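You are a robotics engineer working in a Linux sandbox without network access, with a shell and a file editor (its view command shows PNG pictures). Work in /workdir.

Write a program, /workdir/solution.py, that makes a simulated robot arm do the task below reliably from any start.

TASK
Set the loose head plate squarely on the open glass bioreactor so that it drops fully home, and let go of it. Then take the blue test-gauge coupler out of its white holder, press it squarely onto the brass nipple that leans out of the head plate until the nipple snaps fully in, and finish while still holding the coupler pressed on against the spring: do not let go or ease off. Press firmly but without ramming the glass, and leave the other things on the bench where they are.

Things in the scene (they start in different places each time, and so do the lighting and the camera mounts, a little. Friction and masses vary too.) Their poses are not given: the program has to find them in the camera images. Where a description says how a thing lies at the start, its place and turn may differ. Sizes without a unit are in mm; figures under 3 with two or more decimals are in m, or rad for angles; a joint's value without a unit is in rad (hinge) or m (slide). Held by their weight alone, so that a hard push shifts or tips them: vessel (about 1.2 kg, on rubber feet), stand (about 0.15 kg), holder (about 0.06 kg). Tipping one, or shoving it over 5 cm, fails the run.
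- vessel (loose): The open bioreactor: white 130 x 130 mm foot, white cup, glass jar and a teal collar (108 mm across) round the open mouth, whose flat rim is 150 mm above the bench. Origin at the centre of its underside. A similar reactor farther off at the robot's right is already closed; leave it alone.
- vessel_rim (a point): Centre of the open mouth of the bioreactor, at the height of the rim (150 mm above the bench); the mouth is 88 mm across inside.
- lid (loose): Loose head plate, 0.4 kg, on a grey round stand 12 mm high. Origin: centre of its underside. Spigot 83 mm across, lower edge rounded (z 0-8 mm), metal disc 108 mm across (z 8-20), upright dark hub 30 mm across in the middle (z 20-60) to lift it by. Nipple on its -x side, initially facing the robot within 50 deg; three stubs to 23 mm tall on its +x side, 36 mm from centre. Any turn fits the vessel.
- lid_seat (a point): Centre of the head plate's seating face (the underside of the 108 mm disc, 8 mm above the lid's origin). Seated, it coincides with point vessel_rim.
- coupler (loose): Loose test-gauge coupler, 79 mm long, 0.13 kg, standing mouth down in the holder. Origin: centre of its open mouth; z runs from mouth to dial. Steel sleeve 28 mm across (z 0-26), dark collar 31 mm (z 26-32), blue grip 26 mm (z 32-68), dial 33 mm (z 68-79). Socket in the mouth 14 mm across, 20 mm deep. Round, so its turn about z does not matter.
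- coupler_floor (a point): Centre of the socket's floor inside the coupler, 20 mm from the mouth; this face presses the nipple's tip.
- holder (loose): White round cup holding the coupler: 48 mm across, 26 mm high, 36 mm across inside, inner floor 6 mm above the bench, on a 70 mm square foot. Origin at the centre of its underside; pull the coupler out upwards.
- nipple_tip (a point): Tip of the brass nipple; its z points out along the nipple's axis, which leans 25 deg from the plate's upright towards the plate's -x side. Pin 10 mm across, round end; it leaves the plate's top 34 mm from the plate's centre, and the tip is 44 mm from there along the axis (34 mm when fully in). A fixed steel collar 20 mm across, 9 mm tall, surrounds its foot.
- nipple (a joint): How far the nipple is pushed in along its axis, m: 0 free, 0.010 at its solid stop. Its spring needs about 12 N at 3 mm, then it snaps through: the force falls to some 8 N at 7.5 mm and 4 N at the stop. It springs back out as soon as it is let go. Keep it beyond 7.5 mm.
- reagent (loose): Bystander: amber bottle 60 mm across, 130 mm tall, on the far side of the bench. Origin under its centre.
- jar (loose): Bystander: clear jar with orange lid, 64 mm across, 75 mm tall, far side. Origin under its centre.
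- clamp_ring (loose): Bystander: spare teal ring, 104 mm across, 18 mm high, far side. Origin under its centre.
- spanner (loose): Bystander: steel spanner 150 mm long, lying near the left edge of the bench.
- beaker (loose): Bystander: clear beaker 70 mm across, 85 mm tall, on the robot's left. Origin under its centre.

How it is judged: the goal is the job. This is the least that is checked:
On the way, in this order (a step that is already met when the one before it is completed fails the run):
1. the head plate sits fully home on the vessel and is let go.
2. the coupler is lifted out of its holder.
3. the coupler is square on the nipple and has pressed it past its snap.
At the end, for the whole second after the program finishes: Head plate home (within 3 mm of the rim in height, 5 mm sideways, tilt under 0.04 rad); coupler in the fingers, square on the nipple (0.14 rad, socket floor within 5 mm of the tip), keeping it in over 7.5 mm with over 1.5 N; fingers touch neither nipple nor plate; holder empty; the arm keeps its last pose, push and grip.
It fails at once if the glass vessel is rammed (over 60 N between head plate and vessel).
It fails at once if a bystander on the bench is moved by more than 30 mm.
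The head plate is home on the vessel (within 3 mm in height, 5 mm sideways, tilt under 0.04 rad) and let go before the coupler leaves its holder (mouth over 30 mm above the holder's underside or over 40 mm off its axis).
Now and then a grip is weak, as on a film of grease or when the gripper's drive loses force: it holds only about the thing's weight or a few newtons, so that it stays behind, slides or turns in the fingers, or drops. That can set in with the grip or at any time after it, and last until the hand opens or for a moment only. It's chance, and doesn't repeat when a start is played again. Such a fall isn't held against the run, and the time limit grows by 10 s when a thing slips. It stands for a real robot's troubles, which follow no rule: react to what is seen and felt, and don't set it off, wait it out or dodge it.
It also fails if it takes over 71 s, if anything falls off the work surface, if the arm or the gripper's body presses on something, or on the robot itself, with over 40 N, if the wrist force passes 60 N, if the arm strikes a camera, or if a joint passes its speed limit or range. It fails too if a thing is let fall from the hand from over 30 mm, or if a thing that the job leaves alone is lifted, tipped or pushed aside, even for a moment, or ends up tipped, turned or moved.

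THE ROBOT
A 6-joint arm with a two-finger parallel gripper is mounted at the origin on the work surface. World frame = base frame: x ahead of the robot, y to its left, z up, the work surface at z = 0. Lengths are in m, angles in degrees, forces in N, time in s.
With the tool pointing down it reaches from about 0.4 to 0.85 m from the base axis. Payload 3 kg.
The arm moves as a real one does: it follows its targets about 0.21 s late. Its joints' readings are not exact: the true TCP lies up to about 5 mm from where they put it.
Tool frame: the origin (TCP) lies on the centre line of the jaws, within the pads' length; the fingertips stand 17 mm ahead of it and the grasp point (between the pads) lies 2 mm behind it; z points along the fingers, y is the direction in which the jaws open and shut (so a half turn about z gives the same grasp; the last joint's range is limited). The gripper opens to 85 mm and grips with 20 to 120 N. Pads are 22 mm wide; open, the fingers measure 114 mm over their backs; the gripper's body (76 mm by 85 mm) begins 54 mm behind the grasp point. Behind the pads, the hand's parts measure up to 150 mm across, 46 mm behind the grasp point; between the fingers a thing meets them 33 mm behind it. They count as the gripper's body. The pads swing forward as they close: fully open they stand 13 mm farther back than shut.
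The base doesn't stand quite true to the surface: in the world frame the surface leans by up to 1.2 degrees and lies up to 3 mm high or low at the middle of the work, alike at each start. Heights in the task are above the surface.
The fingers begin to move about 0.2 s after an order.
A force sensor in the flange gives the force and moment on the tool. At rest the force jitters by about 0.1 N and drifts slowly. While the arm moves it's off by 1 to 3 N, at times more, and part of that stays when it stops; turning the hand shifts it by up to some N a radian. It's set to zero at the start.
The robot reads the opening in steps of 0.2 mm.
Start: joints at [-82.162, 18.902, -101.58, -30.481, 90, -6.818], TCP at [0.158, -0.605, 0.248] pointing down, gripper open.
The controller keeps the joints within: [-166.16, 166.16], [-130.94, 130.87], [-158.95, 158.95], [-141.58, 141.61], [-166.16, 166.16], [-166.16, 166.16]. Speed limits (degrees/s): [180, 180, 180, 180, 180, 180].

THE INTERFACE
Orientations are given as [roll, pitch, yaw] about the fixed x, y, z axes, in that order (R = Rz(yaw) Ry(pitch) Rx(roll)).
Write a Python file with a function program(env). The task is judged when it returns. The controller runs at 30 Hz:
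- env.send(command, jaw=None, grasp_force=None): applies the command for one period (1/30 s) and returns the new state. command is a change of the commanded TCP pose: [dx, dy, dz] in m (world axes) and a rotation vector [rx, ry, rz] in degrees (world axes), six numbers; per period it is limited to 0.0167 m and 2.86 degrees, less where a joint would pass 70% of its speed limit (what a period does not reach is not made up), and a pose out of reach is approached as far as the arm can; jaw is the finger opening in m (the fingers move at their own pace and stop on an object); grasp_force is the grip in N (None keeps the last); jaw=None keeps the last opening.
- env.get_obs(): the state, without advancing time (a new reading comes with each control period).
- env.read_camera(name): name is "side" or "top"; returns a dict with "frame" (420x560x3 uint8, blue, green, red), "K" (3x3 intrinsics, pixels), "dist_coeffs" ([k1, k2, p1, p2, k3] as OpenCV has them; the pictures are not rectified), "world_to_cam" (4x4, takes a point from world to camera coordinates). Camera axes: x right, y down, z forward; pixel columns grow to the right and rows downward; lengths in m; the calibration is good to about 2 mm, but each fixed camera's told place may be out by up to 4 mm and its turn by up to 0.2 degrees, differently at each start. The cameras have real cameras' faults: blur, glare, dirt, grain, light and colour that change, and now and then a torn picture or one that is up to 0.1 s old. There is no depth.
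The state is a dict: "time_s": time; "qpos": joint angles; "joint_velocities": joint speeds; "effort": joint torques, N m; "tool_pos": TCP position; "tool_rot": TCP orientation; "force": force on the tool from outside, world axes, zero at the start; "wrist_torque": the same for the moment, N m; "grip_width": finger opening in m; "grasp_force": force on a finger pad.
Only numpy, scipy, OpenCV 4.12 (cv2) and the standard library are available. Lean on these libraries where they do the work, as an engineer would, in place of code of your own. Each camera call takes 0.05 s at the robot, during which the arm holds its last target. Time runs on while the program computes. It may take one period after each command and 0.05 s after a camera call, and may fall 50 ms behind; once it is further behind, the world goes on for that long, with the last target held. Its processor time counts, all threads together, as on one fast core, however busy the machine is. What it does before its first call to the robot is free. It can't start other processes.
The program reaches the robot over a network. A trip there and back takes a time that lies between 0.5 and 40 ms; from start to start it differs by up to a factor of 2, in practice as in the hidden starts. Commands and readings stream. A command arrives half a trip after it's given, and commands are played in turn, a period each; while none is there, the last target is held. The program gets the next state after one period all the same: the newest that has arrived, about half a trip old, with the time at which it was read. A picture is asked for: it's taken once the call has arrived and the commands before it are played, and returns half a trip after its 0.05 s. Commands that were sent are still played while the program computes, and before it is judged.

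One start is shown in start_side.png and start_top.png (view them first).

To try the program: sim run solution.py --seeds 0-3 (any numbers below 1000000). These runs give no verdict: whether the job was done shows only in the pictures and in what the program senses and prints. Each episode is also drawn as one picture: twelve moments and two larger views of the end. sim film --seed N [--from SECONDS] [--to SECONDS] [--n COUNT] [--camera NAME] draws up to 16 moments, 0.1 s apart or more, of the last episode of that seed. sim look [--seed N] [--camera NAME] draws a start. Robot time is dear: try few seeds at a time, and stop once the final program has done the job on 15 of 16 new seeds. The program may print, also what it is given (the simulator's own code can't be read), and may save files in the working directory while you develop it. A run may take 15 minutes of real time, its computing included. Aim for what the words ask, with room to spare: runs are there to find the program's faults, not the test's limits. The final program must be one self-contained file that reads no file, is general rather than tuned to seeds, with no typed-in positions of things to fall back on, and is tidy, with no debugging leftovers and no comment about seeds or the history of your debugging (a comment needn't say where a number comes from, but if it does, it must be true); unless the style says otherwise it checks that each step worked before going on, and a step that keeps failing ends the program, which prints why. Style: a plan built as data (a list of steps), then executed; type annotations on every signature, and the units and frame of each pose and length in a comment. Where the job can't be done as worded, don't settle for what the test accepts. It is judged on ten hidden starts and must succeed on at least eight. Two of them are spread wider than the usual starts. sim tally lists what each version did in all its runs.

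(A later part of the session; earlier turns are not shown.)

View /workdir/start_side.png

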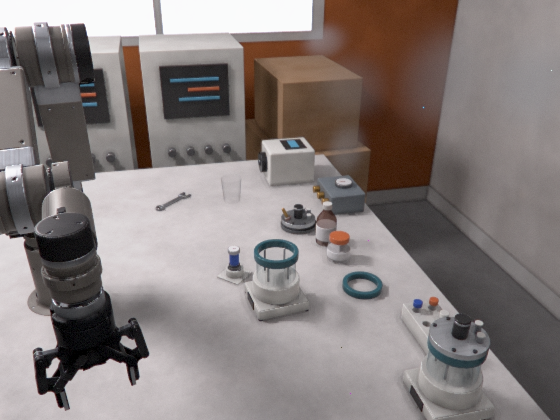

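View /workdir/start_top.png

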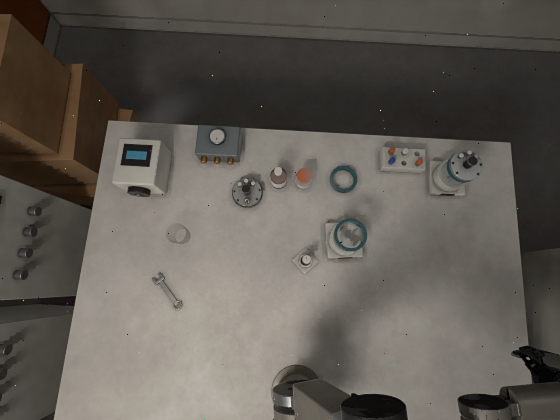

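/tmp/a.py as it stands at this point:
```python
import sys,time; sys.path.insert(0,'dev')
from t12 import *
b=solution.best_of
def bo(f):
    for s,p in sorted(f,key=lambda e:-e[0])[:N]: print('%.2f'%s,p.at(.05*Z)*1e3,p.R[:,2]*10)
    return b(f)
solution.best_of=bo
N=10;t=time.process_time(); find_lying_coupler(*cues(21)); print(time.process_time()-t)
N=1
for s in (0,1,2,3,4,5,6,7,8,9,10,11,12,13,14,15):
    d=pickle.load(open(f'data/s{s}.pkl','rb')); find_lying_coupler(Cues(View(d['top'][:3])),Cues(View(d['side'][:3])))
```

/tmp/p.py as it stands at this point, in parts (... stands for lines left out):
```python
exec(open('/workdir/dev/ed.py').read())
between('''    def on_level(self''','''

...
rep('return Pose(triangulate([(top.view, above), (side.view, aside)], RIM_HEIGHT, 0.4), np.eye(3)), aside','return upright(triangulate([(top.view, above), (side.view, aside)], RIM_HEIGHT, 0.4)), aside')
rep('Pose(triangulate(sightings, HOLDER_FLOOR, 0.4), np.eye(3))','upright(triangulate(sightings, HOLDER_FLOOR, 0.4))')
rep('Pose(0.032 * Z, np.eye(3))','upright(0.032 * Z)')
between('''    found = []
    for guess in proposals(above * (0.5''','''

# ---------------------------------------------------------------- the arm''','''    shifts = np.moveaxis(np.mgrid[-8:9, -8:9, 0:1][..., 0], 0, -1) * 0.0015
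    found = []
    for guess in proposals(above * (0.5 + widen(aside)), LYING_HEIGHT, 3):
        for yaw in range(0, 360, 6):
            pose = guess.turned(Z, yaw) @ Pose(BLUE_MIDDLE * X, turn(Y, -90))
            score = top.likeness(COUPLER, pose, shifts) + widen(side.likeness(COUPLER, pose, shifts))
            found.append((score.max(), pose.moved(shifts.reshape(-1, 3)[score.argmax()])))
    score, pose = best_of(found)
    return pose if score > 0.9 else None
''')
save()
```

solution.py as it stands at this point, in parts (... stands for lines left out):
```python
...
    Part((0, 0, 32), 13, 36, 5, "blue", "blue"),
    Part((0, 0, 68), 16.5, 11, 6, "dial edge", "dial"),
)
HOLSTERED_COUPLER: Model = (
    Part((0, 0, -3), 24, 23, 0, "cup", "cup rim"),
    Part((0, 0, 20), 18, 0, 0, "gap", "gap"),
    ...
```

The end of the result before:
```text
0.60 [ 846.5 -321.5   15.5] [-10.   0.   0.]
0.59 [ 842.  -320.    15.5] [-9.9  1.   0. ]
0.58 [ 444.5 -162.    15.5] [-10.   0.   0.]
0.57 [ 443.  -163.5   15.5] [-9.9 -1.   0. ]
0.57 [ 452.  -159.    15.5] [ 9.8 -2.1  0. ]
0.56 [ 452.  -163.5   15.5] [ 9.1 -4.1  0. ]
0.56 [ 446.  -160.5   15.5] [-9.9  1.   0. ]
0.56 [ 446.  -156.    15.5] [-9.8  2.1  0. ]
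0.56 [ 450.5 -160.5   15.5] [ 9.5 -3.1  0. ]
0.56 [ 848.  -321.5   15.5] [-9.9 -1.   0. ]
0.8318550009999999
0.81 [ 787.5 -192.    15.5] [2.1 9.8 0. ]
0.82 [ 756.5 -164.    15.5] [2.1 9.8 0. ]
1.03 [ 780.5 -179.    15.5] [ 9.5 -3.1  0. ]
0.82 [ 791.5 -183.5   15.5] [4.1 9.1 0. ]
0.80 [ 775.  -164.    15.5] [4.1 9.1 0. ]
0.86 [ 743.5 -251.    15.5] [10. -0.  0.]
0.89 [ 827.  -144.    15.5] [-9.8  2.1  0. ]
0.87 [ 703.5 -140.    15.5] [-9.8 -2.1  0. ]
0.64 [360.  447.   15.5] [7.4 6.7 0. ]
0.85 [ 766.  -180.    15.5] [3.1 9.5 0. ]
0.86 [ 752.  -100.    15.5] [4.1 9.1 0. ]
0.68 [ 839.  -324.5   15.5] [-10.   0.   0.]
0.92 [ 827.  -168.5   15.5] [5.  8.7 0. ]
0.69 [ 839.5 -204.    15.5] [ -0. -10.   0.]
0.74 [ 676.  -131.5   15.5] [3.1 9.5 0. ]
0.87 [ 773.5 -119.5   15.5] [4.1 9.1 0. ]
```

```bash
cd /workdir && cat > /tmp/p.py <<'E'
exec(open('/workdir/dev/ed.py').read())
rep('''HOLSTERED_COUPLER: Model = (''','''# Lying with its x up, the coupler has a highlight along its top.
LYING_COUPLER: Model = (
    *COUPLER,
    *(Part((part.radius * share, 0, part.foot[2]), part.radius * (1 - share), part.length, part.layer,
           f"{part.wall} {share}", part.cap) for part in COUPLER for share in (0.3, 0.65)),
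)
HOLSTERED_COUPLER: Model = (''')
between('''    shifts = np.moveaxis(np.mgrid[-8''','''

# ---------------------------------------------------------------- the arm''','''    found = []
    for guess in proposals(above * aside, LYING_HEIGHT, 2):
        for yaw in range(0, 360, 20):
            pose = guess.turned(Z, yaw) @ Pose(BLUE_MIDDLE * X, turn(Y, -90))
            top_fit, seen = Patch(top.view, LYING_COUPLER, pose, 2).fit([pose], [Z])
            side_fit, _ = Patch(side.view, LYING_COUPLER, seen, 4).fit([seen])
            found.append((top_fit + side_fit, seen))
    score, seen = best_of(found)
    return onto_plane(seen, top.view.eye, LYING_HEIGHT * Z, Z) if score > 1.2 else None
''')
save()
E
python3 /tmp/p.py; OMP_NUM_THREADS=1 python3 /tmp/a.py
```

```text
0.42 [ 452.  -160.    15.5] [-10.   0.   0.]
0.38 [ 445.4 -154.8   17.6] [-10.    0.2   0. ]
0.28 [ 459.  -167.4   17.1] [-9.4 -3.4  0. ]
0.18 [ 451.3 -167.9    8.8] [-9.3 -3.8  0. ]
0.21 [ 459.2 -160.1   17. ] [-7.7 -6.4  0. ]
0.17 [ 447.3 -161.     8.7] [-8.4 -5.5  0. ]
0.16 [ 448.6 -152.6   14.6] [-5.  -8.7  0. ]
0.23 [ 462.8 -152.8   21.5] [-2.4 -9.7  0. ]
0.24 [ 459.1 -163.8   17.1] [-1.7 -9.8  0. ]
0.20 [ 458.8 -159.3   26.3] [-1.9 -9.8  0. ]
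0.15 [ 448.4 -159.9   14.8] [ 1.7 -9.8  0. ]
0.17 [ 462.5 -165.1    6.4] [ 4.6 -8.9  0. ]
0.19 [ 452.  -160.    15.5] [ 5.  -8.7  0. ]
0.19 [ 444.1 -151.4   21.7] [ 5.5 -8.3  0. ]
0.32 [ 455.7 -152.8   16.1] [ 7.7 -6.4  0. ]
0.23 [ 455.  -150.    20.1] [ 7.8 -6.3  0. ]
0.45 [ 448.6 -152.7   14.6] [ 9.4 -3.4  0. ]
0.53 [ 444.3 -156.1    6.1] [ 9.8 -2.   0. ]
0.44 [ 459.1 -156.5   16.9] [10. -0.  0.]
0.34 [ 452.7 -154.3   19.1] [10.   0.1  0. ]
0.30 [ 458.9 -167.3   17.1] [9.4 3.4 0. ]
0.22 [ 452.7 -160.2   21.6] [9.5 3.2 0. ]
0.22 [ 459.1 -160.1   17. ] [7.7 6.4 0. ]
0.17 [ 448.7 -153.7   24.2] [8.1 5.8 0. ]
0.16 [ 448.6 -152.7   14.6] [5.  8.7 0. ]
0.17 [ 441.9 -156.     5.7] [6.2 7.8 0. ]
0.22 [ 459.2 -156.5   16.9] [1.7 9.8 0. ]
0.23 [ 466.1 -153.8   24.7] [ 0.6 10.   0. ]
0.15 [ 459.3 -152.8   16.9] [-1.7  9.8  0. ]
0.22 [ 464.6 -152.3   23.8] [ 0.1 10.   0. ]
0.22 [ 452.  -160.    15.5] [-5.   8.7  0. ]
0.17 [ 461.7 -154.4   25.3] [-6.1  7.9  0. ]
0.29 [ 455.7 -152.7   16.1] [-7.7  6.4  0. ]
0.25 [ 457.8 -150.    22.4] [-7.8  6.3  0. ]
0.49 [ 452.1 -156.3   15.4] [-9.4  3.4  0. ]
0.35 [ 447.9 -157.7    8.7] [-9.3  3.6  0. ]
0.14 [ 668.2 -284.4   15.4] [-10.   0.   0.]
0.26 [ 674.7 -294.5   14.8] [-9.6 -2.9  0. ]
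0.23 [ 668.2 -284.4   15.4] [-9.4 -3.4  0. ]
0.25 [ 675.7 -288.2    9.4] [-9.4 -3.5  0. ]
0.41 [ 664.4 -284.3   14.6] [-7.7 -6.4  0. ]
0.28 [ 658.4 -286.7    8.2] [-7.3 -6.8  0. ]
0.44 [ 668.2 -284.4   15.4] [-5.  -8.7  0. ]
0.09 [ 659.6 -281.7   11. ] [-4.7 -8.8  0. ]
0.44 [ 664.4 -288.2   14.7] [-1.7 -9.8  0. ]
0.14 [ 669.2 -290.6   17.5] [-2.4 -9.7  0. ]
0.38 [ 660.5 -299.4   14.1] [ 1.7 -9.8  0. ]
0.15 [ 666.2 -299.8   20.2] [  0. -10.   0.]
0.21 [ 660.6 -295.6   14. ] [ 5.  -8.7  0. ]
0.15 [ 663.9 -296.6   17.8] [ 1.4 -9.9  0. ]
0.18 [ 675.3 -295.9   17.1] [ 7.7 -6.4  0. ]
0.18 [ 680.3 -294.6    9.2] [ 8.6 -5.1  0. ]
0.17 [ 675.2 -299.6   17.2] [ 9.4 -3.4  0. ]
0.25 [ 682.5 -295.2   20. ] [ 9.6 -2.8  0. ]
0.13 [ 675.3 -292.1   17. ] [10. -0.  0.]
0.29 [ 671.8 -295.9   14.7] [9.8 2.  0. ]
0.20 [ 668.2 -284.5   15.4] [9.4 3.4 0. ]
0.24 [ 665.6 -284.3   15.2] [8.7 5.  0. ]
0.30 [ 668.2 -284.5   15.4] [7.7 6.4 0. ]
0.19 [ 662.1 -275.7   19.6] [5.9 8.  0. ]
0.44 [ 668.2 -284.5   15.4] [5.  8.7 0. ]
0.17 [ 660.3 -281.7   12.2] [4.4 9.  0. ]
0.49 [ 664.3 -291.9   14.7] [1.7 9.8 0. ]
0.16 [ 665.8 -287.4   22.8] [1.6 9.9 0. ]
0.41 [ 660.4 -299.5   14.1] [-1.7  9.8  0. ]
0.20 [ 654.1 -297.8    5.1] [-0.5 10.   0. ]
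0.21 [ 660.6 -291.9   13.9] [-5.   8.7  0. ]
0.23 [ 658.4 -284.3   21.8] [-4.4  9.   0. ]
0.18 [ 675.3 -299.7   17.2] [-7.7  6.4  0. ]
0.18 [ 679.5 -303.1   10.1] [-7.5  6.7  0. ]
0.12 [ 671.9 -284.4   16.1] [-9.4  3.4  0. ]
0.22 [ 682.7 -285.5   10.4] [-9.2  4.   0. ]
1.09 [ 450.1 -153.    14.7] [ 9.8 -2.   0. ]
0.91 [ 451.  -155.1   15.1] [-9.3  3.6  0. ]
0.88 [ 452.2 -157.7   15.5] [-10.    0.2   0. ]
0.84 [ 459.4 -157.2   17. ] [10.   0.1  0. ]
0.73 [ 666.  -285.2   14.5] [-7.3 -6.8  0. ]
0.69 [ 670.5 -278.8   17.7] [5.9 8.  0. ]
0.68 [ 664.9 -291.4   15. ] [1.6 9.9 0. ]
0.64 [ 661.5 -295.4   12.9] [-0.5 10.   0. ]
0.63 [ 461.9 -165.8   17.5] [-9.3 -3.8  0. ]
0.63 [ 669.4 -281.9   16.2] [4.4 9.  0. ]
1.7026297769999998
0.20 [ 784.2 -196.    14.7] [-10.   0.   0.]
0.20 [ 773.9 -194.5   16.2] [-9.6 -2.8  0. ]
0.25 [ 784.2 -203.6   14.7] [-9.4 -3.4  0. ]
0.18 [ 776.3 -199.9   14.6] [-6.9 -7.2  0. ]
0.36 [ 784.2 -203.6   14.7] [-7.7 -6.4  0. ]
0.21 [ 775.2 -199.9   16.4] [-7.2 -7.   0. ]
0.38 [ 791.8 -188.4   16.3] [-5.  -8.7  0. ]
0.17 [ 780.9 -189.5   11.2] [-4.7 -8.8  0. ]
0.36 [ 791.8 -188.4   16.3] [-1.7 -9.8  0. ]
0.27 [ 786.1 -188.9   10.1] [ -0.3 -10.    0. ]
0.43 [ 791.8 -188.4   16.3] [ 1.7 -9.8  0. ]
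0.32 [ 786.  -186.1   11.7] [ 1.6 -9.9  0. ]
0.22 [ 788.  -192.2   15.5] [ 5.  -8.7  0. ]
0.37 [ 778.3 -186.7   19.1] [ 5.6 -8.3  0. ]
0.21 [ 791.7 -188.5   16.3] [ 7.7 -6.4  0. ]
0.38 [ 779.4 -185.1   19.1] [ 6.5 -7.6  0. ]
0.19 [ 791.7 -192.2   16.3] [ 9.4 -3.4  0. ]
0.28 [ 783.1 -186.    25.4] [ 9.1 -4.2  0. ]
0.20 [ 784.3 -199.8   14.7] [10. -0.  0.]
0.24 [ 792.6 -200.    14.6] [10.   0.3  0. ]
0.24 [ 784.3 -203.5   14.7] [9.4 3.4 0. ]
0.22 [ 777.7 -196.1   24.1] [8.4 5.4 0. ]
0.37 [ 784.3 -203.5   14.7] [7.7 6.4 0. ]
0.22 [ 776.6 -195.9   23.4] [7.5 6.7 0. ]
0.43 [ 791.7 -192.2   16.3] [5.  8.7 0. ]
0.22 [ 781.5 -190.6   11.7] [5.  8.6 0. ]
0.38 [ 791.8 -188.4   16.3] [1.7 9.8 0. ]
0.29 [ 788.3 -183.     8.1] [1.3 9.9 0. ]
0.34 [ 791.8 -188.4   16.3] [-1.7  9.8  0. ]
0.31 [ 784.4 -179.4   10.8] [-0.7 10.   0. ]
0.22 [ 788.  -188.4   15.5] [-5.   8.7  0. ]
0.36 [ 782.8 -183.4   14.6] [-3.9  9.2  0. ]
0.22 [ 788.  -203.7   15.5] [-7.7  6.4  0. ]
0.23 [ 778.8 -196.2   24.3] [-8.   5.9  0. ]
0.22 [ 795.6 -188.4   17.1] [-9.4  3.4  0. ]
0.13 [ 789.9 -185.3   23.2] [-9.3  3.7  0. ]
0.28 [ 756.5 -220.1   13.9] [-10.   0.   0.]
0.26 [ 746.7 -213.    22.2] [-9.9 -1.6  0. ]
0.34 [ 756.5 -220.1   13.9] [-9.4 -3.4  0. ]
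0.23 [ 762.9 -225.9    4.8] [-9.  -4.4  0. ]
0.32 [ 760.3 -220.2   14.7] [-7.7 -6.4  0. ]
0.22 [ 750.  -215.9   15.1] [-8.3 -5.6  0. ]
0.33 [ 771.5 -224.1   17.1] [-5.  -8.7  0. ]
0.25 [ 762.3 -222.8   10.5] [-5.  -8.7  0. ]
0.17 [ 756.5 -231.5   13.9] [-1.7 -9.8  0. ]
0.24 [ 753.6 -227.9   18.6] [-2.2 -9.8  0. ]
0.25 [ 756.6 -223.9   13.9] [ 1.7 -9.8  0. ]
0.23 [ 757.9 -219.7   19.7] [ 3.1 -9.5  0. ]
0.22 [ 756.6 -223.9   13.9] [ 5.  -8.7  0. ]
0.24 [ 755.9 -216.2   19.4] [ 6.7 -7.4  0. ]
0.24 [ 764.  -216.5   15.5] [ 7.7 -6.4  0. ]
0.28 [ 756.9 -213.9   19.9] [ 7.5 -6.6  0. ]
0.27 [ 756.6 -223.9   13.9] [ 9.4 -3.4  0. ]
0.26 [ 749.2 -220.5   10.5] [ 9.6 -2.7  0. ]
0.29 [ 764.  -216.5   15.5] [10. -0.  0.]
0.21 [ 754.1 -213.    17.4] [10.   0.1  0. ]
0.33 [ 756.7 -220.2   14. ] [9.4 3.4 0. ]
0.25 [ 763.1 -226.1    5.7] [9.4 3.5 0. ]
0.28 [ 767.7 -216.5   16.3] [7.7 6.4 0. ]
0.24 [ 765.9 -203.6   26.1] [7.6 6.5 0. ]
0.19 [ 771.4 -224.1   17.1] [5.  8.7 0. ]
0.25 [ 766.9 -209.2   25.3] [5.9 8.1 0. ]
0.14 [ 756.6 -223.9   13.9] [1.7 9.8 0. ]
0.26 [ 758.4 -222.1   20.9] [-2.6  9.7  0. ]
0.25 [ 756.6 -223.9   13.9] [-1.7  9.8  0. ]
0.26 [ 758.  -221.4   21.6] [-2.9  9.6  0. ]
0.27 [ 767.7 -220.2   16.3] [-5.   8.7  0. ]
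0.29 [ 758.9 -216.9   18.2] [-4.9  8.7  0. ]
0.19 [ 771.5 -216.4   17.1] [-7.7  6.4  0. ]
0.23 [ 763.7 -214.5   17.2] [-5.7  8.2  0. ]
0.17 [ 756.5 -223.9   13.9] [-9.4  3.4  0. ]
0.25 [ 745.9 -213.2   22.3] [-10.    0.1   0. ]
0.85 [ 792.  -178.8   15.3] [-0.7 10.   0. ]
0.21 [ 748.1 -175.5   13.7] [-10.   0.   0.]
0.21 [ 740.5 -178.6    7.3] [-10.    0.2   0. ]
0.15 [ 748.1 -175.5   13.7] [-9.4 -3.4  0. ]
0.21 [ 748.3 -178.2    9.9] [-9.8 -1.8  0. ]
0.22 [ 755.7 -175.8   15.4] [-7.7 -6.4  0. ]
0.33 [ 741.5 -178.2   18.1] [-6.9 -7.3  0. ]
0.32 [ 756.  -168.    15.5] [-5.  -8.7  0. ]
0.17 [ 747.5 -167.5    8.9] [-2.6 -9.7  0. ]
0.43 [ 756.3 -160.3   15.6] [-1.7 -9.8  0. ]
0.18 [ 745.3 -160.2    6.1] [-1.3 -9.9  0. ]
0.43 [ 756.  -168.    15.5] [ 1.7 -9.8  0. ]
0.30 [ 755.1 -169.5   10.3] [ 2.3 -9.7  0. ]
0.35 [ 760.1 -160.5   16.4] [ 5.  -8.7  0. ]
0.34 [ 758.3 -162.6    7.2] [ 4.5 -8.9  0. ]
0.21 [ 752.4 -164.    14.7] [ 7.7 -6.4  0. ]
0.38 [ 750.3 -163.    14.9] [ 7.7 -6.4  0. ]
0.23 [ 755.8 -171.8   15.4] [ 9.4 -3.4  0. ]
0.31 [ 748.4 -168.    22. ] [ 9.4 -3.4  0. ]
0.19 [ 748.2 -175.3   13.7] [10. -0.  0.]
0.22 [ 749.2 -181.1   11.3] [10.   0.3  0. ]
0.15 [ 748.3 -171.5   13.8] [9.4 3.4 0. ]
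0.23 [ 749.7 -179.7   10.8] [10.   0.7  0. ]
0.26 [ 755.7 -175.7   15.4] [7.7 6.4 0. ]
0.27 [ 743.3 -174.9   13.9] [6.6 7.5 0. ]
0.37 [ 756.  -168.    15.5] [5.  8.7 0. ]
0.24 [ 754.4 -163.2   23.8] [5.2 8.5 0. ]
0.45 [ 756.3 -160.3   15.6] [1.7 9.8 0. ]
0.20 [ 746.3 -162.     7. ] [2.  9.8 0. ]
0.41 [ 756.2 -164.1   15.6] [-1.7  9.8  0. ]
0.35 [ 756.7 -164.5    8.3] [-1.3  9.9  0. ]
0.24 [ 760.1 -160.4   16.4] [-5.   8.7  0. ]
0.36 [ 754.6 -156.6    7.3] [-3.6  9.3  0. ]
0.19 [ 751.9 -175.6   14.6] [-7.7  6.4  0. ]
0.39 [ 748.2 -173.4   21.6] [-8.  6.  0.]
0.24 [ 755.8 -171.9   15.4] [-9.4  3.4  0. ]
0.28 [ 746.2 -168.1   21.9] [-9.3  3.7  0. ]
0.39 [843.9 431.6  17.3] [-10.   0.   0.]
0.42 [856.7 434.   28.9] [-10.   0.   0.]
0.24 [832.3 432.1  14.7] [-9.4 -3.4  0. ]
0.35 [816.4 428.4   2.5] [-9.6 -2.8  0. ]
0.15 [843.4 419.8  17.1] [-7.7 -6.4  0. ]
0.30 [856.3 425.6  30.1] [-8.9 -4.6  0. ]
0.13 [843.4 419.8  17.1] [-5.  -8.7  0. ]
0.15 [854.4 415.2  12.5] [-4.3 -9.   0. ]
0.31 [839.5 420.   16.2] [-1.7 -9.8  0. ]
0.18 [843.6 416.5  11.9] [-1.2 -9.9  0. ]
0.31 [831.8 420.3  14.5] [ 1.7 -9.8  0. ]
0.31 [825.4 414.6   2.3] [ 1.2 -9.9  0. ]
0.20 [843.5 423.7  17.1] [ 5.  -8.7  0. ]
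0.38 [840.6 421.6   9.9] [ 6.1 -7.9  0. ]
0.21 [843.6 427.7  17.2] [ 7.7 -6.4  0. ]
0.46 [843.8 435.   15. ] [ 9.6 -2.8  0. ]
0.29 [832.4 432.1  14.7] [ 9.4 -3.4  0. ]
0.43 [842.1 428.8  10. ] [ 9.9 -1.1  0. ]
0.33 [836.2 431.9  15.6] [10. -0.  0.]
0.49 [838.2 429.6  13. ] [10. -0.  0.]
0.29 [831.9 420.4  14.6] [9.4 3.4 0. ]
0.45 [825.2 425.7  21.1] [8.9 4.6 0. ]
0.35 [828.4 428.3  13.8] [7.7 6.4 0. ]
0.40 [820.2 432.   19.8] [8.1 5.9 0. ]
0.16 [839.5 420.   16.2] [5.  8.7 0. ]
0.20 [830.3 423.5  16.6] [4.9 8.7 0. ]
0.27 [839.5 420.   16.2] [1.7 9.8 0. ]
0.22 [821.1 413.6   4.1] [1.3 9.9 0. ]
0.23 [828.  420.5  13.7] [-1.7  9.8  0. ]
0.30 [814.7 417.8   2.2] [-1.7  9.9  0. ]
0.14 [828.  420.5  13.7] [-5.   8.7  0. ]
0.27 [816.1 416.4   4.9] [-1.9  9.8  0. ]
0.11 [843.4 419.8  17.1] [-7.7  6.4  0. ]
0.34 [857.5 418.2  27.9] [-6.9  7.3  0. ]
0.22 [832.3 432.1  14.7] [-9.4  3.4  0. ]
0.37 [820.2 428.3   2.3] [-10.    0.4   0. ]
0.89 [841.1 431.1  16.6] [-10.   0.   0.]
0.20 [ 780.2 -172.2   13.7] [-10.   0.   0.]
0.32 [ 786.1 -181.4    8.4] [-9.3  3.6  0. ]
0.18 [ 788.1 -187.9   15.7] [-9.4 -3.4  0. ]
0.15 [ 776.4 -186.    15.2] [-9.4 -3.3  0. ]
0.17 [ 784.2 -184.    14.8] [-7.7 -6.4  0. ]
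0.21 [ 793.2 -193.1    6.4] [-8.1 -5.9  0. ]
0.20 [ 780.3 -180.1   13.9] [-5.  -8.7  0. ]
0.33 [ 767.  -180.7    3.5] [-4.6 -8.9  0. ]
0.26 [ 795.7 -187.7   17.3] [-1.7 -9.8  0. ]
0.22 [ 804.3 -196.7    6.1] [  0.8 -10.    0. ]
0.43 [ 795.7 -183.8   17.2] [ 1.7 -9.8  0. ]
0.21 [ 801.8 -193.5    8. ] [ 2.  -9.8  0. ]
0.39 [ 788.  -176.1   15.4] [ 5.  -8.7  0. ]
0.25 [ 797.2 -183.7    6.7] [ 4.9 -8.7  0. ]
0.37 [ 791.9 -187.7   16.5] [ 7.7 -6.4  0. ]
0.32 [ 796.6 -191.4   12.1] [ 7.7 -6.4  0. ]
0.30 [ 780.4 -176.2   13.8] [ 9.4 -3.4  0. ]
0.35 [ 780.  -181.8    7.3] [ 9.3 -3.8  0. ]
0.20 [ 780.3 -172.4   13.7] [10. -0.  0.]
0.35 [ 780.6 -179.4    8.6] [ 9.7 -2.2  0. ]
0.15 [ 788.1 -187.8   15.7] [9.4 3.4 0. ]
0.24 [ 776.4 -184.5   18.8] [9.8 2.1 0. ]
0.14 [ 784.2 -184.    14.8] [7.7 6.4 0. ]
0.22 [ 783.5 -187.9    6.1] [8.1 5.8 0. ]
0.19 [ 795.7 -183.8   17.2] [5.  8.7 0. ]
0.25 [ 782.4 -175.2   22. ] [3.5 9.4 0. ]
0.26 [ 795.7 -187.7   17.3] [1.7 9.8 0. ]
0.22 [ 793.8 -187.3   23.2] [ 0.2 10.   0. ]
0.43 [ 791.8 -179.9   16.3] [-1.7  9.8  0. ]
0.26 [ 797.4 -186.7    8.3] [-2.2  9.7  0. ]
0.39 [ 784.1 -172.2   14.5] [-5.   8.7  0. ]
0.30 [ 795.4 -181.2    5.5] [-3.9  9.2  0. ]
0.33 [ 780.3 -176.2   13.8] [-7.7  6.4  0. ]
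0.33 [ 770.7 -176.3    9.5] [-7.8  6.3  0. ]
0.30 [ 780.2 -176.2   13.8] [-9.4  3.4  0. ]
0.33 [ 786.6 -181.9    8.7] [-9.1  4.   0. ]
0.29 [ 771.6 -248.    17. ] [-10.   0.   0.]
0.27 [ 777.5 -255.5    9.5] [-9.7 -2.6  0. ]
0.37 [ 771.6 -248.    17. ] [-9.4 -3.4  0. ]
0.20 [ 774.3 -254.2    7.8] [-9.1 -4.1  0. ]
0.41 [ 771.6 -248.    17. ] [-7.7 -6.4  0. ]
0.24 [ 766.8 -246.8   14.4] [-7.3 -6.8  0. ]
0.30 [ 771.7 -263.7   17.3] [-5.  -8.7  0. ]
0.26 [ 763.6 -251.1   18.7] [-7.1 -7.1  0. ]
0.22 [ 771.5 -248.1   17. ] [-1.7 -9.8  0. ]
0.23 [ 762.4 -240.9   23.3] [-1.8 -9.8  0. ]
0.18 [ 756.4 -256.1   13.9] [ 1.7 -9.8  0. ]
0.15 [ 746.2 -248.9   22.9] [  0.9 -10.    0. ]
0.23 [ 756.4 -252.2   13.8] [ 5.  -8.7  0. ]
0.19 [ 745.9 -254.7    7.7] [ 4.5 -8.9  0. ]
0.19 [ 767.7 -248.2   16.1] [ 7.7 -6.4  0. ]
0.30 [ 772.6 -243.1   20.6] [ 7.9 -6.1  0. ]
0.25 [ 756.4 -252.3   13.8] [ 9.4 -3.4  0. ]
0.28 [ 752.1 -254.3    7.1] [ 9.5 -3.2  0. ]
0.32 [ 767.7 -248.2   16.1] [10. -0.  0.]
0.29 [ 766.4 -254.     7.8] [10.   0.6  0. ]
0.35 [ 760.2 -252.2   14.6] [9.4 3.4 0. ]
0.22 [ 768.2 -256.    10.9] [9.4 3.4 0. ]
0.37 [ 771.5 -248.1   17. ] [7.7 6.4 0. ]
0.19 [ 777.6 -251.3   10.3] [8.4 5.4 0. ]
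0.21 [ 771.6 -255.9   17.1] [5.  8.7 0. ]
0.19 [ 777.1 -252.8    9.6] [8.2 5.7 0. ]
0.14 [ 756.4 -256.1   13.9] [1.7 9.8 0. ]
0.18 [ 763.1 -253.5   24.2] [-0.8 10.   0. ]
0.24 [ 756.4 -256.1   13.9] [-1.7  9.8  0. ]
0.18 [ 760.3 -253.1   21.1] [-1.1  9.9  0. ]
0.19 [ 771.6 -252.    17.1] [-5.   8.7  0. ]
0.20 [ 768.  -244.5   23.9] [-4.8  8.7  0. ]
0.15 [ 767.9 -263.8   16.5] [-7.7  6.4  0. ]
0.13 [ 770.3 -267.9   12.6] [-6.8  7.4  0. ]
0.19 [ 756.3 -252.2   13.8] [-9.4  3.4  0. ]
0.26 [ 745.2 -253.2    7.8] [-9.5  3.1  0. ]
0.77 [ 786.8 -174.    14. ] [-3.9  9.2  0. ]
0.33 [ 623.4 -303.8   16.9] [-10.   0.   0.]
0.24 [ 621.  -303.8   16.8] [-10.   -0.4   0. ]
0.24 [ 623.3 -296.3   17. ] [-9.4 -3.4  0. ]
0.21 [ 625.  -301.7   12.9] [-8.9 -4.5  0. ]
0.24 [ 623.4 -303.8   16.9] [-7.7 -6.4  0. ]
0.25 [ 633.6 -303.4   20. ] [-8.1 -5.8  0. ]
0.19 [ 616.2 -311.5   15.4] [-5.  -8.7  0. ]
0.24 [ 614.9 -312.5   11.9] [-6.3 -7.8  0. ]
0.22 [ 608.7 -307.9   14.1] [-1.7 -9.8  0. ]
0.28 [ 604.3 -305.    18.5] [-1.9 -9.8  0. ]
0.23 [ 608.6 -304.2   14.1] [ 1.7 -9.8  0. ]
0.21 [ 603.3 -303.3   15. ] [  0.6 -10.    0. ]
0.18 [ 608.7 -307.9   14.1] [ 5.  -8.7  0. ]
0.27 [ 597.4 -306.8   14.2] [ 4.3 -9.   0. ]
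0.15 [ 608.6 -300.4   14.2] [ 7.7 -6.4  0. ]
0.19 [ 599.  -294.7   21. ] [ 8. -6.  0.]
0.25 [ 615.9 -300.3   15.6] [ 9.4 -3.4  0. ]
0.21 [ 614.1 -299.9   13.3] [ 9.4 -3.3  0. ]
0.33 [ 619.7 -303.9   16.2] [10. -0.  0.]
0.25 [ 615.3 -302.5   16.2] [10.  -0.7  0. ]
0.27 [ 623.3 -300.1   16.9] [9.4 3.4 0. ]
0.26 [ 613.9 -295.9   18.5] [9.3 3.6 0. ]
0.27 [ 616.1 -307.7   15.4] [7.7 6.4 0. ]
0.24 [ 617.7 -306.    19.6] [7.1 7.1 0. ]
0.25 [ 616.1 -307.7   15.4] [5.  8.7 0. ]
0.23 [ 621.9 -307.9   16.3] [6.3 7.8 0. ]
0.26 [ 612.4 -307.8   14.8] [1.7 9.8 0. ]
0.23 [ 619.6 -307.3   18.2] [2.7 9.6 0. ]
0.23 [ 623.5 -307.6   16.8] [-1.7  9.8  0. ]
0.21 [ 626.5 -306.5   23.3] [-0.6 10.   0. ]
0.20 [ 608.6 -304.2   14.1] [-5.   8.7  0. ]
0.15 [ 612.1 -303.2   22.1] [-5.8  8.1  0. ]
0.20 [ 608.5 -300.4   14.2] [-7.7  6.4  0. ]
0.18 [ 613.6 -305.4   16.7] [-8.7  4.8  0. ]
0.26 [ 608.4 -296.6   14.2] [-9.4  3.4  0. ]
0.24 [ 614.3 -300.8   12.9] [-9.6  2.8  0. ]
0.30 [ 588.4 -216.6   14.2] [-10.   0.   0.]
0.21 [ 592.  -225.3    5.5] [-9.9 -1.1  0. ]
0.29 [ 588.4 -216.6   14.2] [-9.4 -3.4  0. ]
0.27 [ 587.8 -221.8    5.4] [-9.4 -3.4  0. ]
< truncated lines 343-903 >
...7] [ 9.4 -3.4  0. ]
0.17 [ 813.9 -434.1   20.4] [ 9.5 -3.   0. ]
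0.34 [ 804.3 -428.2   14.9] [10. -0.  0.]
0.15 [ 810.5 -434.8    7.7] [9.7 2.3 0. ]
0.36 [ 808.  -432.1   15.6] [9.4 3.4 0. ]
0.14 [ 815.8 -434.3   15.6] [9.3 3.6 0. ]
0.36 [ 811.8 -439.9   16.2] [7.7 6.4 0. ]
0.20 [ 819.2 -445.1   11. ] [7.4 6.7 0. ]
0.32 [ 815.5 -443.8   16.9] [5.  8.7 0. ]
0.18 [ 809.6 -445.6   10.5] [4.8 8.8 0. ]
0.21 [ 804.2 -428.2   14.9] [1.7 9.8 0. ]
0.23 [ 803.  -430.9    9.9] [ 0.6 10.   0. ]
0.25 [ 800.4 -435.9   13.9] [-1.7  9.8  0. ]
0.21 [ 803.5 -435.    18.5] [-0.9 10.   0. ]
0.20 [ 808.  -436.    15.5] [-5.   8.7  0. ]
0.23 [ 810.3 -435.1   16.8] [-3.7  9.3  0. ]
0.29 [ 808.  -432.1   15.6] [-7.7  6.4  0. ]
0.19 [ 815.7 -432.4   23.1] [-8.  6.  0.]
0.28 [ 808.  -436.    15.5] [-9.4  3.4  0. ]
0.18 [ 814.6 -437.    21.2] [-9.8  2.   0. ]
0.16 [467.6  88.5  16.1] [-10.   0.   0.]
0.36 [462.4  91.3  18.7] [-10.    0.1   0. ]
0.15 [467.7 103.4  16.4] [-9.4 -3.4  0. ]
0.34 [464.1  98.6  13.4] [-9.  -4.3  0. ]
0.11 [456.7 103.6  14.1] [-7.7 -6.4  0. ]
0.32 [457.2 103.   13.5] [-8.1 -5.8  0. ]
0.11 [464.  103.5  15.7] [-5.  -8.7  0. ]
0.26 [463.  104.3  14. ] [-6.1 -7.9  0. ]
0.16 [471.3  95.9  17. ] [-1.7 -9.8  0. ]
0.20 [464.8  91.5   4.9] [  0.5 -10.    0. ]
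0.28 [467.6  88.5  16.1] [ 1.7 -9.8  0. ]
0.33 [460.2  83.8   5.6] [ 1.7 -9.9  0. ]
0.17 [471.2  95.9  17. ] [ 5.  -8.7  0. ]
0.29 [476.   97.2  20.4] [ 4.6 -8.9  0. ]
0.12 [471.2  95.9  17. ] [ 7.7 -6.4  0. ]
0.31 [483.3  92.5  17.6] [ 5.1 -8.6  0. ]
0.12 [460.4  92.4  14.7] [ 9.4 -3.4  0. ]
0.36 [465.5  90.8  20. ] [ 9.8 -1.9  0. ]
0.13 [467.6  88.6  16.1] [10. -0.  0.]
0.30 [462.   95.5  25.9] [10.   0.1  0. ]
0.14 [471.2 103.3  17.2] [9.4 3.4 0. ]
0.35 [462.3 103.5  15.5] [9.  4.5 0. ]
0.10 [456.8 103.4  14.1] [7.7 6.4 0. ]
0.30 [464.5 104.   14.7] [7.  7.2 0. ]
0.06 [471.2  95.9  17. ] [5.  8.7 0. ]
0.31 [481.   87.7   9.8] [4.8 8.8 0. ]
0.11 [471.3  99.6  17.1] [1.7 9.8 0. ]
0.31 [465.  107.9  29.5] [ 0. 10.  0.]
0.18 [464.   99.7  15.6] [-1.7  9.8  0. ]
0.27 [459.4  98.    8.5] [-1.7  9.8  0. ]
0.12 [467.6  92.2  16.2] [-5.   8.7  0. ]
0.29 [479.8  91.7  20.6] [-3.4  9.4  0. ]
0.15 [464.   88.5  15.3] [-7.7  6.4  0. ]
0.33 [473.6  92.6  17.7] [-5.8  8.2  0. ]
0.16 [456.7  92.3  13.9] [-9.4  3.4  0. ]
0.34 [461.7  93.1  18. ] [-9.3  3.6  0. ]
0.73 [467.1  88.1  16. ] [ 1.7 -9.9  0. ]
0.23 [ 836.  -147.8   15.6] [-10.   0.   0.]
0.12 [ 825.2 -151.     6.4] [-10.  -1.   0.]
0.24 [ 843.6 -132.1   17. ] [-9.4 -3.4  0. ]
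0.21 [ 855.8 -133.6   12.6] [-9.4 -3.4  0. ]
0.12 [ 832.2 -143.9   14.8] [-7.7 -6.4  0. ]
0.34 [ 816.7 -142.7    3.9] [-4.9 -8.7  0. ]
0.18 [ 843.7 -147.7   17.1] [-5.  -8.7  0. ]
0.14 [ 832.  -142.1   25.6] [-4.4 -9.   0. ]
0.37 [ 832.2 -147.8   14.8] [-1.7 -9.8  0. ]
0.27 [ 834.5 -154.     4. ] [ -0.2 -10.    0. ]
0.44 [ 828.4 -132.3   13.9] [ 1.7 -9.8  0. ]
0.26 [ 833.  -142.2    4.2] [ 2.  -9.8  0. ]
0.43 [ 828.4 -140.1   14. ] [ 5.  -8.7  0. ]
0.42 [ 833.2 -145.4    3.9] [ 5.8 -8.2  0. ]
0.32 [ 828.4 -132.3   13.9] [ 7.7 -6.4  0. ]
0.40 [ 830.7 -139.9    5.2] [ 6.6 -7.5  0. ]
0.17 [ 828.5 -143.9   14. ] [ 9.4 -3.4  0. ]
0.35 [ 816.3 -141.8   15.9] [ 9.5 -3.2  0. ]
0.21 [ 843.5 -136.1   17. ] [10. -0.  0.]
0.14 [ 852.8 -134.4   10.7] [9.5 3.1 0. ]
0.23 [ 843.6 -143.8   17.1] [9.4 3.4 0. ]
0.19 [ 855.4 -160.1   16.7] [10.  -0.8  0. ]
0.20 [ 832.2 -143.9   14.8] [7.7 6.4 0. ]
0.27 [ 826.4 -150.4    5.1] [8.5 5.3 0. ]
0.27 [ 843.6 -143.8   17.1] [5.  8.7 0. ]
0.22 [ 833.3 -141.1   15.2] [4.7 8.8 0. ]
0.39 [ 832.2 -147.8   14.8] [1.7 9.8 0. ]
0.24 [ 834.2 -153.2    5.1] [2.2 9.8 0. ]
0.40 [ 828.4 -136.2   13.9] [-1.7  9.8  0. ]
0.33 [ 831.6 -140.2    4.5] [-1.5  9.9  0. ]
0.40 [ 828.3 -136.2   13.9] [-5.   8.7  0. ]
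0.39 [ 831.6 -140.3    4.6] [-5.4  8.4  0. ]
0.24 [ 828.3 -132.2   13.9] [-7.7  6.4  0. ]
0.41 [ 829.7 -136.6    4.9] [-6.  8.  0.]
0.16 [ 843.6 -136.    17. ] [-9.4  3.4  0. ]
0.23 [ 832.  -140.9    9.6] [-8.8  4.7  0. ]
0.19 [ 839.9 -183.8   16.4] [-10.   0.   0.]
0.26 [ 845.1 -183.3   21.3] [-10.    0.3   0. ]
0.19 [ 843.6 -172.    17. ] [-9.4 -3.4  0. ]
0.36 [ 849.7 -168.2   26. ] [-9.3 -3.7  0. ]
0.37 [ 828.3 -176.1   13.9] [-7.7 -6.4  0. ]
0.29 [ 814.8 -173.8   17.6] [-7.4 -6.7  0. ]
0.36 [ 828.3 -168.3   13.9] [-5.  -8.7  0. ]
0.22 [ 818.3 -166.3   12.2] [-5.4 -8.4  0. ]
0.32 [ 828.4 -172.2   13.9] [-1.7 -9.8  0. ]
0.26 [ 826.8 -173.1   15.3] [-1.2 -9.9  0. ]
0.30 [ 836.  -179.9   15.5] [ 1.7 -9.8  0. ]
0.34 [ 828.  -178.7   13.5] [ 1.5 -9.9  0. ]
0.26 [ 843.5 -168.2   17. ] [ 5.  -8.7  0. ]
0.35 [ 835.8 -172.3    8.3] [ 3.6 -9.3  0. ]
0.24 [ 836.  -179.9   15.5] [ 7.7 -6.4  0. ]
0.31 [ 832.4 -172.1   25. ] [ 7.9 -6.1  0. ]
0.30 [ 843.5 -168.2   17. ] [ 9.4 -3.4  0. ]
0.23 [ 834.6 -161.5   26.1] [ 9.4 -3.5  0. ]
0.17 [ 828.4 -172.2   13.9] [10. -0.  0.]
0.22 [ 829.8 -175.    16.5] [10.  -0.8  0. ]
0.25 [ 828.5 -183.8   14. ] [9.4 3.4 0. ]
0.20 [ 826.6 -178.2   21.5] [9.1 4.2 0. ]
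0.37 [ 828.4 -176.1   14. ] [7.7 6.4 0. ]
0.25 [ 817.1 -171.3   17.6] [8. 6. 0.]
0.36 [ 828.4 -168.3   13.9] [5.  8.7 0. ]
0.26 [ 822.2 -167.2    8.8] [6.1 8.  0. ]
0.33 [ 832.2 -168.3   14.6] [1.7 9.8 0. ]
0.27 [ 830.6 -168.2    9.2] [2.5 9.7 0. ]
0.23 [ 832.2 -168.2   14.6] [-1.7  9.8  0. ]
0.32 [ 828.1 -159.7   12.5] [ 0.5 10.   0. ]
0.19 [ 843.6 -168.1   17. ] [-5.   8.7  0. ]
0.32 [ 834.1 -161.7   23.7] [-5.1  8.6  0. ]
0.28 [ 836.  -183.8   15.6] [-7.7  6.4  0. ]
0.16 [ 837.7 -182.1   21.9] [-7.2  6.9  0. ]
0.29 [ 843.6 -168.1   17. ] [-9.4  3.4  0. ]
0.24 [ 854.2 -176.4    8.3] [-9.4  3.4  0. ]
0.86 [ 829.4 -139.1   13.4] [ 5.8 -8.2  0. ]
0.16 [ 828.4 -208.1   14.1] [-10.   0.   0.]
0.23 [ 821.4 -205.6   20.5] [-9.  -4.4  0. ]
0.32 [ 828.3 -215.9   14. ] [-9.4 -3.4  0. ]
0.22 [ 819.8 -211.3   21.7] [-8.8 -4.7  0. ]
0.38 [ 828.4 -212.    14.1] [-7.7 -6.4  0. ]
0.29 [ 819.  -206.5   20.7] [-7.6 -6.5  0. ]
0.42 [ 828.3 -215.9   14. ] [-5.  -8.7  0. ]
0.18 [ 817.5 -215.6    5.1] [-5.3 -8.5  0. ]
0.39 [ 836.1 -208.2   15.6] [-1.7 -9.8  0. ]
0.28 [ 829.5 -204.5   13.9] [-2.7 -9.6  0. ]
0.23 [ 843.7 -212.2   17. ] [ 1.7 -9.8  0. ]
0.29 [ 845.1 -209.5   28. ] [-1.  -9.9  0. ]
0.18 [ 839.8 -219.9   16.2] [ 5.  -8.7  0. ]
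0.28 [ 859.6 -219.5   14.4] [ 6.7 -7.5  0. ]
0.20 [ 843.6 -216.1   16.9] [ 7.7 -6.4  0. ]
0.25 [ 839.5 -208.1   26.1] [ 7.9 -6.1  0. ]
0.15 [ 843.6 -212.2   17. ] [ 9.4 -3.4  0. ]
0.23 [ 841.9 -206.8   12.6] [ 9.9 -1.4  0. ]
0.19 [ 843.5 -219.9   16.9] [10. -0.  0.]
0.26 [ 832.9 -210.9   21. ] [9.7 2.3 0. ]
0.30 [ 828.4 -215.9   14.1] [9.4 3.4 0. ]
0.25 [ 829.5 -209.3   23. ] [9.1 4.1 0. ]
0.39 [ 832.3 -208.2   14.9] [7.7 6.4 0. ]
0.23 [ 828.3 -201.1   19.4] [8. 6. 0.]
0.41 [ 832.3 -208.2   14.9] [5.  8.7 0. ]
0.21 [ 826.5 -201.3   15.1] [5.4 8.4 0. ]
0.28 [ 836.1 -208.2   15.6] [1.7 9.8 0. ]
0.18 [ 832.7 -204.4    8.9] [4.7 8.8 0. ]
0.19 [ 839.7 -223.8   16.1] [-1.7  9.8  0. ]
0.35 [ 849.  -229.4   13.2] [-0.8 10.   0. ]
0.19 [ 843.6 -223.9   16.9] [-5.   8.7  0. ]
0.20 [ 838.1 -221.8   14.8] [-6.6  7.5  0. ]
0.26 [ 843.6 -223.9   16.9] [-7.7  6.4  0. ]
0.18 [ 845.9 -222.7   21.5] [-7.6  6.5  0. ]
0.14 [ 843.6 -223.9   16.9] [-9.4  3.4  0. ]
0.20 [ 836.1 -225.2   16.8] [-7.1  7.1  0. ]
0.29 [ 808.3 -223.9   14. ] [-10.   0.   0.]
0.30 [ 793.2 -216.    21.6] [-10.   -0.5   0. ]
0.33 [ 823.7 -216.3   17. ] [-9.4 -3.4  0. ]
0.23 [ 819.  -212.3   25. ] [-8.9 -4.5  0. ]
0.37 [ 812.2 -224.    14.8] [-7.7 -6.4  0. ]
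0.29 [ 803.9 -220.8   10.4] [-7.4 -6.7  0. ]
0.41 [ 823.7 -220.2   17. ] [-5.  -8.7  0. ]
0.21 [ 815.3 -209.4   24.6] [-5.7 -8.2  0. ]
0.23 [ 816.  -220.1   15.5] [-1.7 -9.8  0. ]
0.26 [ 823.  -215.6   25.2] [-2.  -9.8  0. ]
0.21 [ 808.4 -227.8   14. ] [ 1.7 -9.8  0. ]
0.21 [ 804.7 -224.3   20.4] [ 1.8 -9.8  0. ]
0.19 [ 823.6 -220.2   17. ] [ 5.  -8.7  0. ]
0.24 [ 828.  -215.8   25.8] [ 5.5 -8.4  0. ]
0.19 [ 812.2 -220.1   14.8] [ 7.7 -6.4  0. ]
0.26 [ 801.2 -217.5   19.7] [ 6.8 -7.3  0. ]
0.27 [ 808.4 -231.6   14. ] [ 9.4 -3.4  0. ]
0.22 [ 800.8 -217.6   20. ] [10.  -0.6  0. ]
0.38 [ 808.4 -223.9   14.1] [10. -0.  0.]
0.22 [ 800.8 -217.7   18.6] [10.  -0.3  0. ]
0.34 [ 816.  -220.2   15.5] [9.4 3.4 0. ]
0.22 [ 828.3 -217.7   24.5] [9.7 2.6 0. ]
0.34 [ 819.8 -220.2   16.3] [7.7 6.4 0. ]
0.27 [ 815.5 -210.7   25.3] [7.5 6.6 0. ]
0.28 [ 823.7 -216.4   17. ] [5.  8.7 0. ]
0.25 [ 819.3 -209.    18.7] [6.4 7.7 0. ]
0.12 [ 819.9 -216.3   16.3] [1.7 9.8 0. ]
0.25 [ 817.7 -209.1   20.2] [5.8 8.2 0. ]
0.19 [ 808.3 -227.8   14. ] [-1.7  9.8  0. ]
0.22 [ 806.  -225.1   19. ] [-2.7  9.6  0. ]
0.19 [ 823.7 -220.2   17. ] [-5.   8.7  0. ]
0.20 [ 824.6 -213.9   26.7] [-5.7  8.2  0. ]
0.14 [ 812.2 -220.1   14.8] [-7.7  6.4  0. ]
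0.25 [ 802.5 -214.5   18.7] [-7.4  6.7  0. ]
0.16 [ 808.3 -227.8   14. ] [-9.4  3.4  0. ]
0.27 [ 792.8 -218.6   19.5] [-10.   1.   0.]
0.80 [ 814.4 -220.9   15. ] [-7.4 -6.7  0. ]
0.16 [404.9 116.5  14.3] [-10.   0.   0.]
0.35 [387.9 121.9  15.6] [-10.   0.   0.]
0.17 [404.9 116.5  14.3] [-9.4 -3.4  0. ]
0.35 [412.8 114.7  21.1] [-9.1 -4.   0. ]
0.12 [404.9 116.5  14.3] [-7.7 -6.4  0. ]
0.39 [412.7 116.1  25.3] [-8.7 -4.9  0. ]
0.14 [404.8 123.8  14.2] [-5.  -8.7  0. ]
0.35 [404.3 120.8  14. ] [-4.9 -8.7  0. ]
0.18 [412.1 120.4  15.5] [-1.7 -9.8  0. ]
0.37 [425.6 110.9   6.6] [-2.7 -9.6  0. ]
0.14 [419.2 124.2  16.8] [ 1.7 -9.8  0. ]
0.33 [414.2 119.6   6.8] [ 1.5 -9.9  0. ]
0.14 [412.  124.   15.5] [ 5.  -8.7  0. ]
0.35 [407.9 126.4  22.2] [ 4.1 -9.1  0. ]
0.13 [415.6 120.5  16.1] [ 7.7 -6.4  0. ]
0.33 [426.2 116.9  20.2] [ 8.8 -4.8  0. ]
0.10 [419.  127.8  16.7] [ 9.4 -3.4  0. ]
0.29 [427.5 124.9  19.1] [ 9.7 -2.6  0. ]
0.15 [419.3 116.9  16.8] [10. -0.  0.]
0.33 [428.6 117.8  21.5] [10.   0.3  0. ]
0.33 [412.1 120.4  15.5] [9.4 3.4 0. ]
0.38 [415.9 120.6  20.8] [9.2 4.  0. ]
0.19 [404.8 127.5  14.2] [7.7 6.4 0. ]
0.37 [415.2 124.5   9.7] [7.3 6.9 0. ]
0.14 [419.3 116.9  16.8] [5.  8.7 0. ]
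0.27 [408.6 113.4   7.2] [4.3 9.  0. ]
0.16 [412.  124.   15.5] [1.7 9.8 0. ]
0.40 [420.7 119.6  13.4] [1.6 9.9 0. ]
0.14 [404.8 123.8  14.2] [-1.7  9.8  0. ]
0.31 [406.1 120.3  11.9] [-2.6  9.7  0. ]
0.14 [412.1 120.3  15.5] [-5.   8.7  0. ]
0.28 [404.7 121.3   7.7] [-3.9  9.2  0. ]
0.14 [412.  124.   15.5] [-7.7  6.4  0. ]
0.25 [400.4 129.8  25.3] [-8.3  5.6  0. ]
0.12 [408.5 116.6  14.9] [-9.4  3.4  0. ]
0.22 [416.1 105.7   4.6] [-9.7  2.5  0. ]
0.13 [419.4  68.8  16.8] [-10.   0.   0.]
0.48 [412.   62.5  11.5] [-10.    0.8   0. ]
0.16 [404.6  83.2  14.2] [-9.4 -3.4  0. ]
0.39 [411.9  76.4   3.8] [-9.5 -3.   0. ]
0.17 [404.6  83.2  14.2] [-7.7 -6.4  0. ]
0.29 [402.5  76.5   6.2] [-8.1 -5.9  0. ]
0.22 [419.   83.5  16.7] [-5.  -8.7  0. ]
0.33 [425.3  86.7  22. ] [-5.1 -8.6  0. ]
0.18 [419.   83.5  16.7] [-1.7 -9.8  0. ]
0.40 [419.7  84.7  25.2] [-2.7 -9.6  0. ]
0.16 [412.2  68.7  15.5] [ 1.7 -9.8  0. ]
0.34 [420.7  63.3  10.7] [ 1.7 -9.9  0. ]
0.13 [412.2  68.7  15.5] [ 5.  -8.7  0. ]
0.36 [417.5  64.1  13.9] [ 4.  -9.2  0. ]
0.10 [404.9  72.2  14.3] [ 7.7 -6.4  0. ]
0.35 [413.2  68.1  10. ] [ 6.9 -7.2  0. ]
0.12 [415.4  83.3  16.1] [ 9.4 -3.4  0. ]
0.45 [417.9  80.1  10.9] [ 9.7 -2.2  0. ]
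0.17 [404.7  83.1  14.2] [10. -0.  0.]
0.29 [404.5  76.4   6. ] [10.  -0.6  0. ]
0.16 [419.3  68.9  16.8] [9.4 3.4 0. ]
0.43 [411.5  63.4  11.5] [9.9 1.5 0. ]
0.20 [419.3  68.9  16.8] [7.7 6.4 0. ]
0.32 [407.7  68.5  12.5] [6.8 7.3 0. ]
0.23 [419.2  72.5  16.8] [5.  8.7 0. ]
0.35 [409.3  71.9   9.3] [5.5 8.4 0. ]
0.18 [415.7  68.8  16.2] [1.7 9.8 0. ]
0.40 [412.2  64.9   6. ] [2.4 9.7 0. ]
0.16 [412.2  68.7  15.5] [-1.7  9.8  0. ]
0.35 [416.8  65.4  13.9] [-2.6  9.6  0. ]
0.13 [412.2  68.7  15.5] [-5.   8.7  0. ]
0.34 [417.4  66.3  13.9] [-3.1  9.5  0. ]
0.10 [408.5  68.6  14.9] [-7.7  6.4  0. ]
0.41 [418.9  66.5  17. ] [-6.8  7.3  0. ]
0.12 [411.8  83.3  15.5] [-9.4  3.4  0. ]
0.50 [418.  80.  10.] [-9.7  2.6  0. ]
0.74 [418.   63.7  16.5] [-10.    0.8   0. ]
0.22 [ 783.8 -104.    16.3] [-10.   0.   0.]
0.13 [ 793.9 -101.5   21.2] [-10.  -1.   0.]
0.15 [ 772.5 -115.9   13.9] [-9.4 -3.4  0. ]
0.35 [ 763.4 -117.9   12.3] [-7.7 -6.4  0. ]
0.19 [ 772.5 -115.9   13.9] [-7.7 -6.4  0. ]
0.21 [ 765.6 -121.5    9.3] [-5.  -8.7  0. ]
0.31 [ 776.3 -115.8   14.6] [-5.  -8.7  0. ]
0.20 [ 765.5 -120.2   11.3] [-4.3 -9.   0. ]
0.38 [ 776.1 -104.2   14.8] [-1.7 -9.8  0. ]
0.20 [ 778.  -111.6    4.7] [-1.2 -9.9  0. ]
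0.39 [ 776.1 -100.3   14.8] [ 1.7 -9.8  0. ]
0.27 [ 776.4 -105.4    5. ] [ 2.1 -9.8  0. ]
0.33 [ 776.1 -100.3   14.8] [ 5.  -8.7  0. ]
0.39 [ 779.1 -106.1    5.1] [ 5.4 -8.4  0. ]
0.25 [ 787.4 -100.2   17.1] [ 7.7 -6.4  0. ]
0.43 [ 773.4 -102.3    7.6] [ 6.9 -7.2  0. ]
0.17 [ 780.1 -115.7   15.4] [ 9.4 -3.4  0. ]
0.34 [ 769.1 -111.    21.9] [ 9.4 -3.5  0. ]
0.18 [ 783.7 -104.1   16.3] [10. -0.  0.]
0.18 [777.8 -99.8  20.6] [10.   0.5  0. ]
0.19 [ 772.6 -115.8   13.9] [9.4 3.4 0. ]
0.23 [ 778.8 -121.5   13.6] [9.5 3.  0. ]
0.21 [ 787.7 -115.6   17. ] [7.7 6.4 0. ]
0.29 [ 775.1 -110.9   25.6] [6.1 7.9 0. ]
0.36 [ 776.3 -115.8   14.7] [5.  8.7 0. ]
0.25 [ 774.7 -111.    23.5] [5.2 8.6 0. ]
0.39 [ 776.1 -100.3   14.8] [1.7 9.8 0. ]
0.19 [ 769.8 -101.9    5.9] [1.4 9.9 0. ]
0.38 [ 776.1 -100.3   14.8] [-1.7  9.8  0. ]
0.30 [ 776.4 -100.7    5.1] [-0.9 10.   0. ]
0.31 [ 776.1 -100.3   14.8] [-5.   8.7  0. ]
0.37 [764.7 -94.2   9.2] [-4.3  9.   0. ]
0.15 [ 787.5 -100.1   17.1] [-7.7  6.4  0. ]
0.39 [ 776.5 -101.8    7.6] [-7.6  6.5  0. ]
0.19 [ 780.1 -115.8   15.4] [-9.4  3.4  0. ]
0.22 [ 770.4 -114.1   19.4] [-9.1  4.1  0. ]
0.19 [752.2 -72.3  14. ] [-10.   0.   0.]
0.40 [748.7 -73.9   4. ] [-9.7  2.6  0. ]
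0.13 [763.9 -87.7  16.2] [-9.4 -3.4  0. ]
0.16 [755.5 -93.1   9.1] [-9.7 -2.3  0. ]
0.16 [767.5 -72.1  17.1] [-7.7 -6.4  0. ]
0.18 [777.6 -74.2  14.2] [-7.  -7.1  0. ]
0.15 [756.3 -83.9  14.7] [-5.  -8.7  0. ]
0.18 [744.6 -86.2   6.1] [-6.4 -7.7  0. ]
0.19 [752.5 -87.9  13.9] [-1.7 -9.8  0. ]
0.39 [746.8 -94.7   5.3] [-4.3 -9.   0. ]
0.34 [767.6 -83.8  17. ] [ 1.7 -9.8  0. ]
0.21 [781.5 -91.4   9.3] [ 3.1 -9.5  0. ]
0.45 [763.7 -76.1  16.3] [ 5.  -8.7  0. ]
0.26 [775.2 -83.2  11.6] [ 5.3 -8.5  0. ]
0.41 [767.6 -83.7  17. ] [ 7.7 -6.4  0. ]
0.44 [757.2 -85.5   7.1] [ 7.9 -6.1  0. ]
0.36 [756.1 -72.4  14.8] [ 9.4 -3.4  0. ]
0.39 [761.1 -70.4  20.1] [ 9.3 -3.7  0. ]
0.27 [752.4 -72.4  14. ] [10. -0.  0.]
0.41 [738.5 -73.5   3.9] [10.  -0.5  0. ]
0.16 [767.5 -76.1  17.1] [9.4 3.4 0. ]
0.21 [759.  -74.9  21.5] [9.8 2.2 0. ]
0.15 [756.4 -87.7  14.7] [7.7 6.4 0. ]
0.19 [765.8 -88.1  21.8] [7.3 6.9 0. ]
0.14 [767.7 -87.6  17. ] [5.  8.7 0. ]
0.33 [776.3 -95.6  18.7] [5.3 8.5 0. ]
0.22 [752.6 -87.8  13.9] [1.7 9.8 0. ]
0.21 [736.4 -90.4   8.4] [1.3 9.9 0. ]
0.39 [767.6 -83.8  17. ] [-1.7  9.8  0. ]
0.20 [767.2 -89.2   8.2] [-2.   9.8  0. ]
0.40 [763.7 -76.1  16.3] [-5.   8.7  0. ]
0.29 [759.2 -79.5   6.5] [-4.8  8.8  0. ]
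0.43 [759.9 -76.1  15.5] [-7.7  6.4  0. ]
0.40 [751.7 -78.8   6.4] [-8.   6.1  0. ]
0.34 [756.1 -72.3  14.8] [-9.4  3.4  0. ]
0.43 [764.7 -70.7  18.5] [-8.7  4.9  0. ]
0.92 [753.8 -70.6  13.5] [-8.7  4.9  0. ]
```

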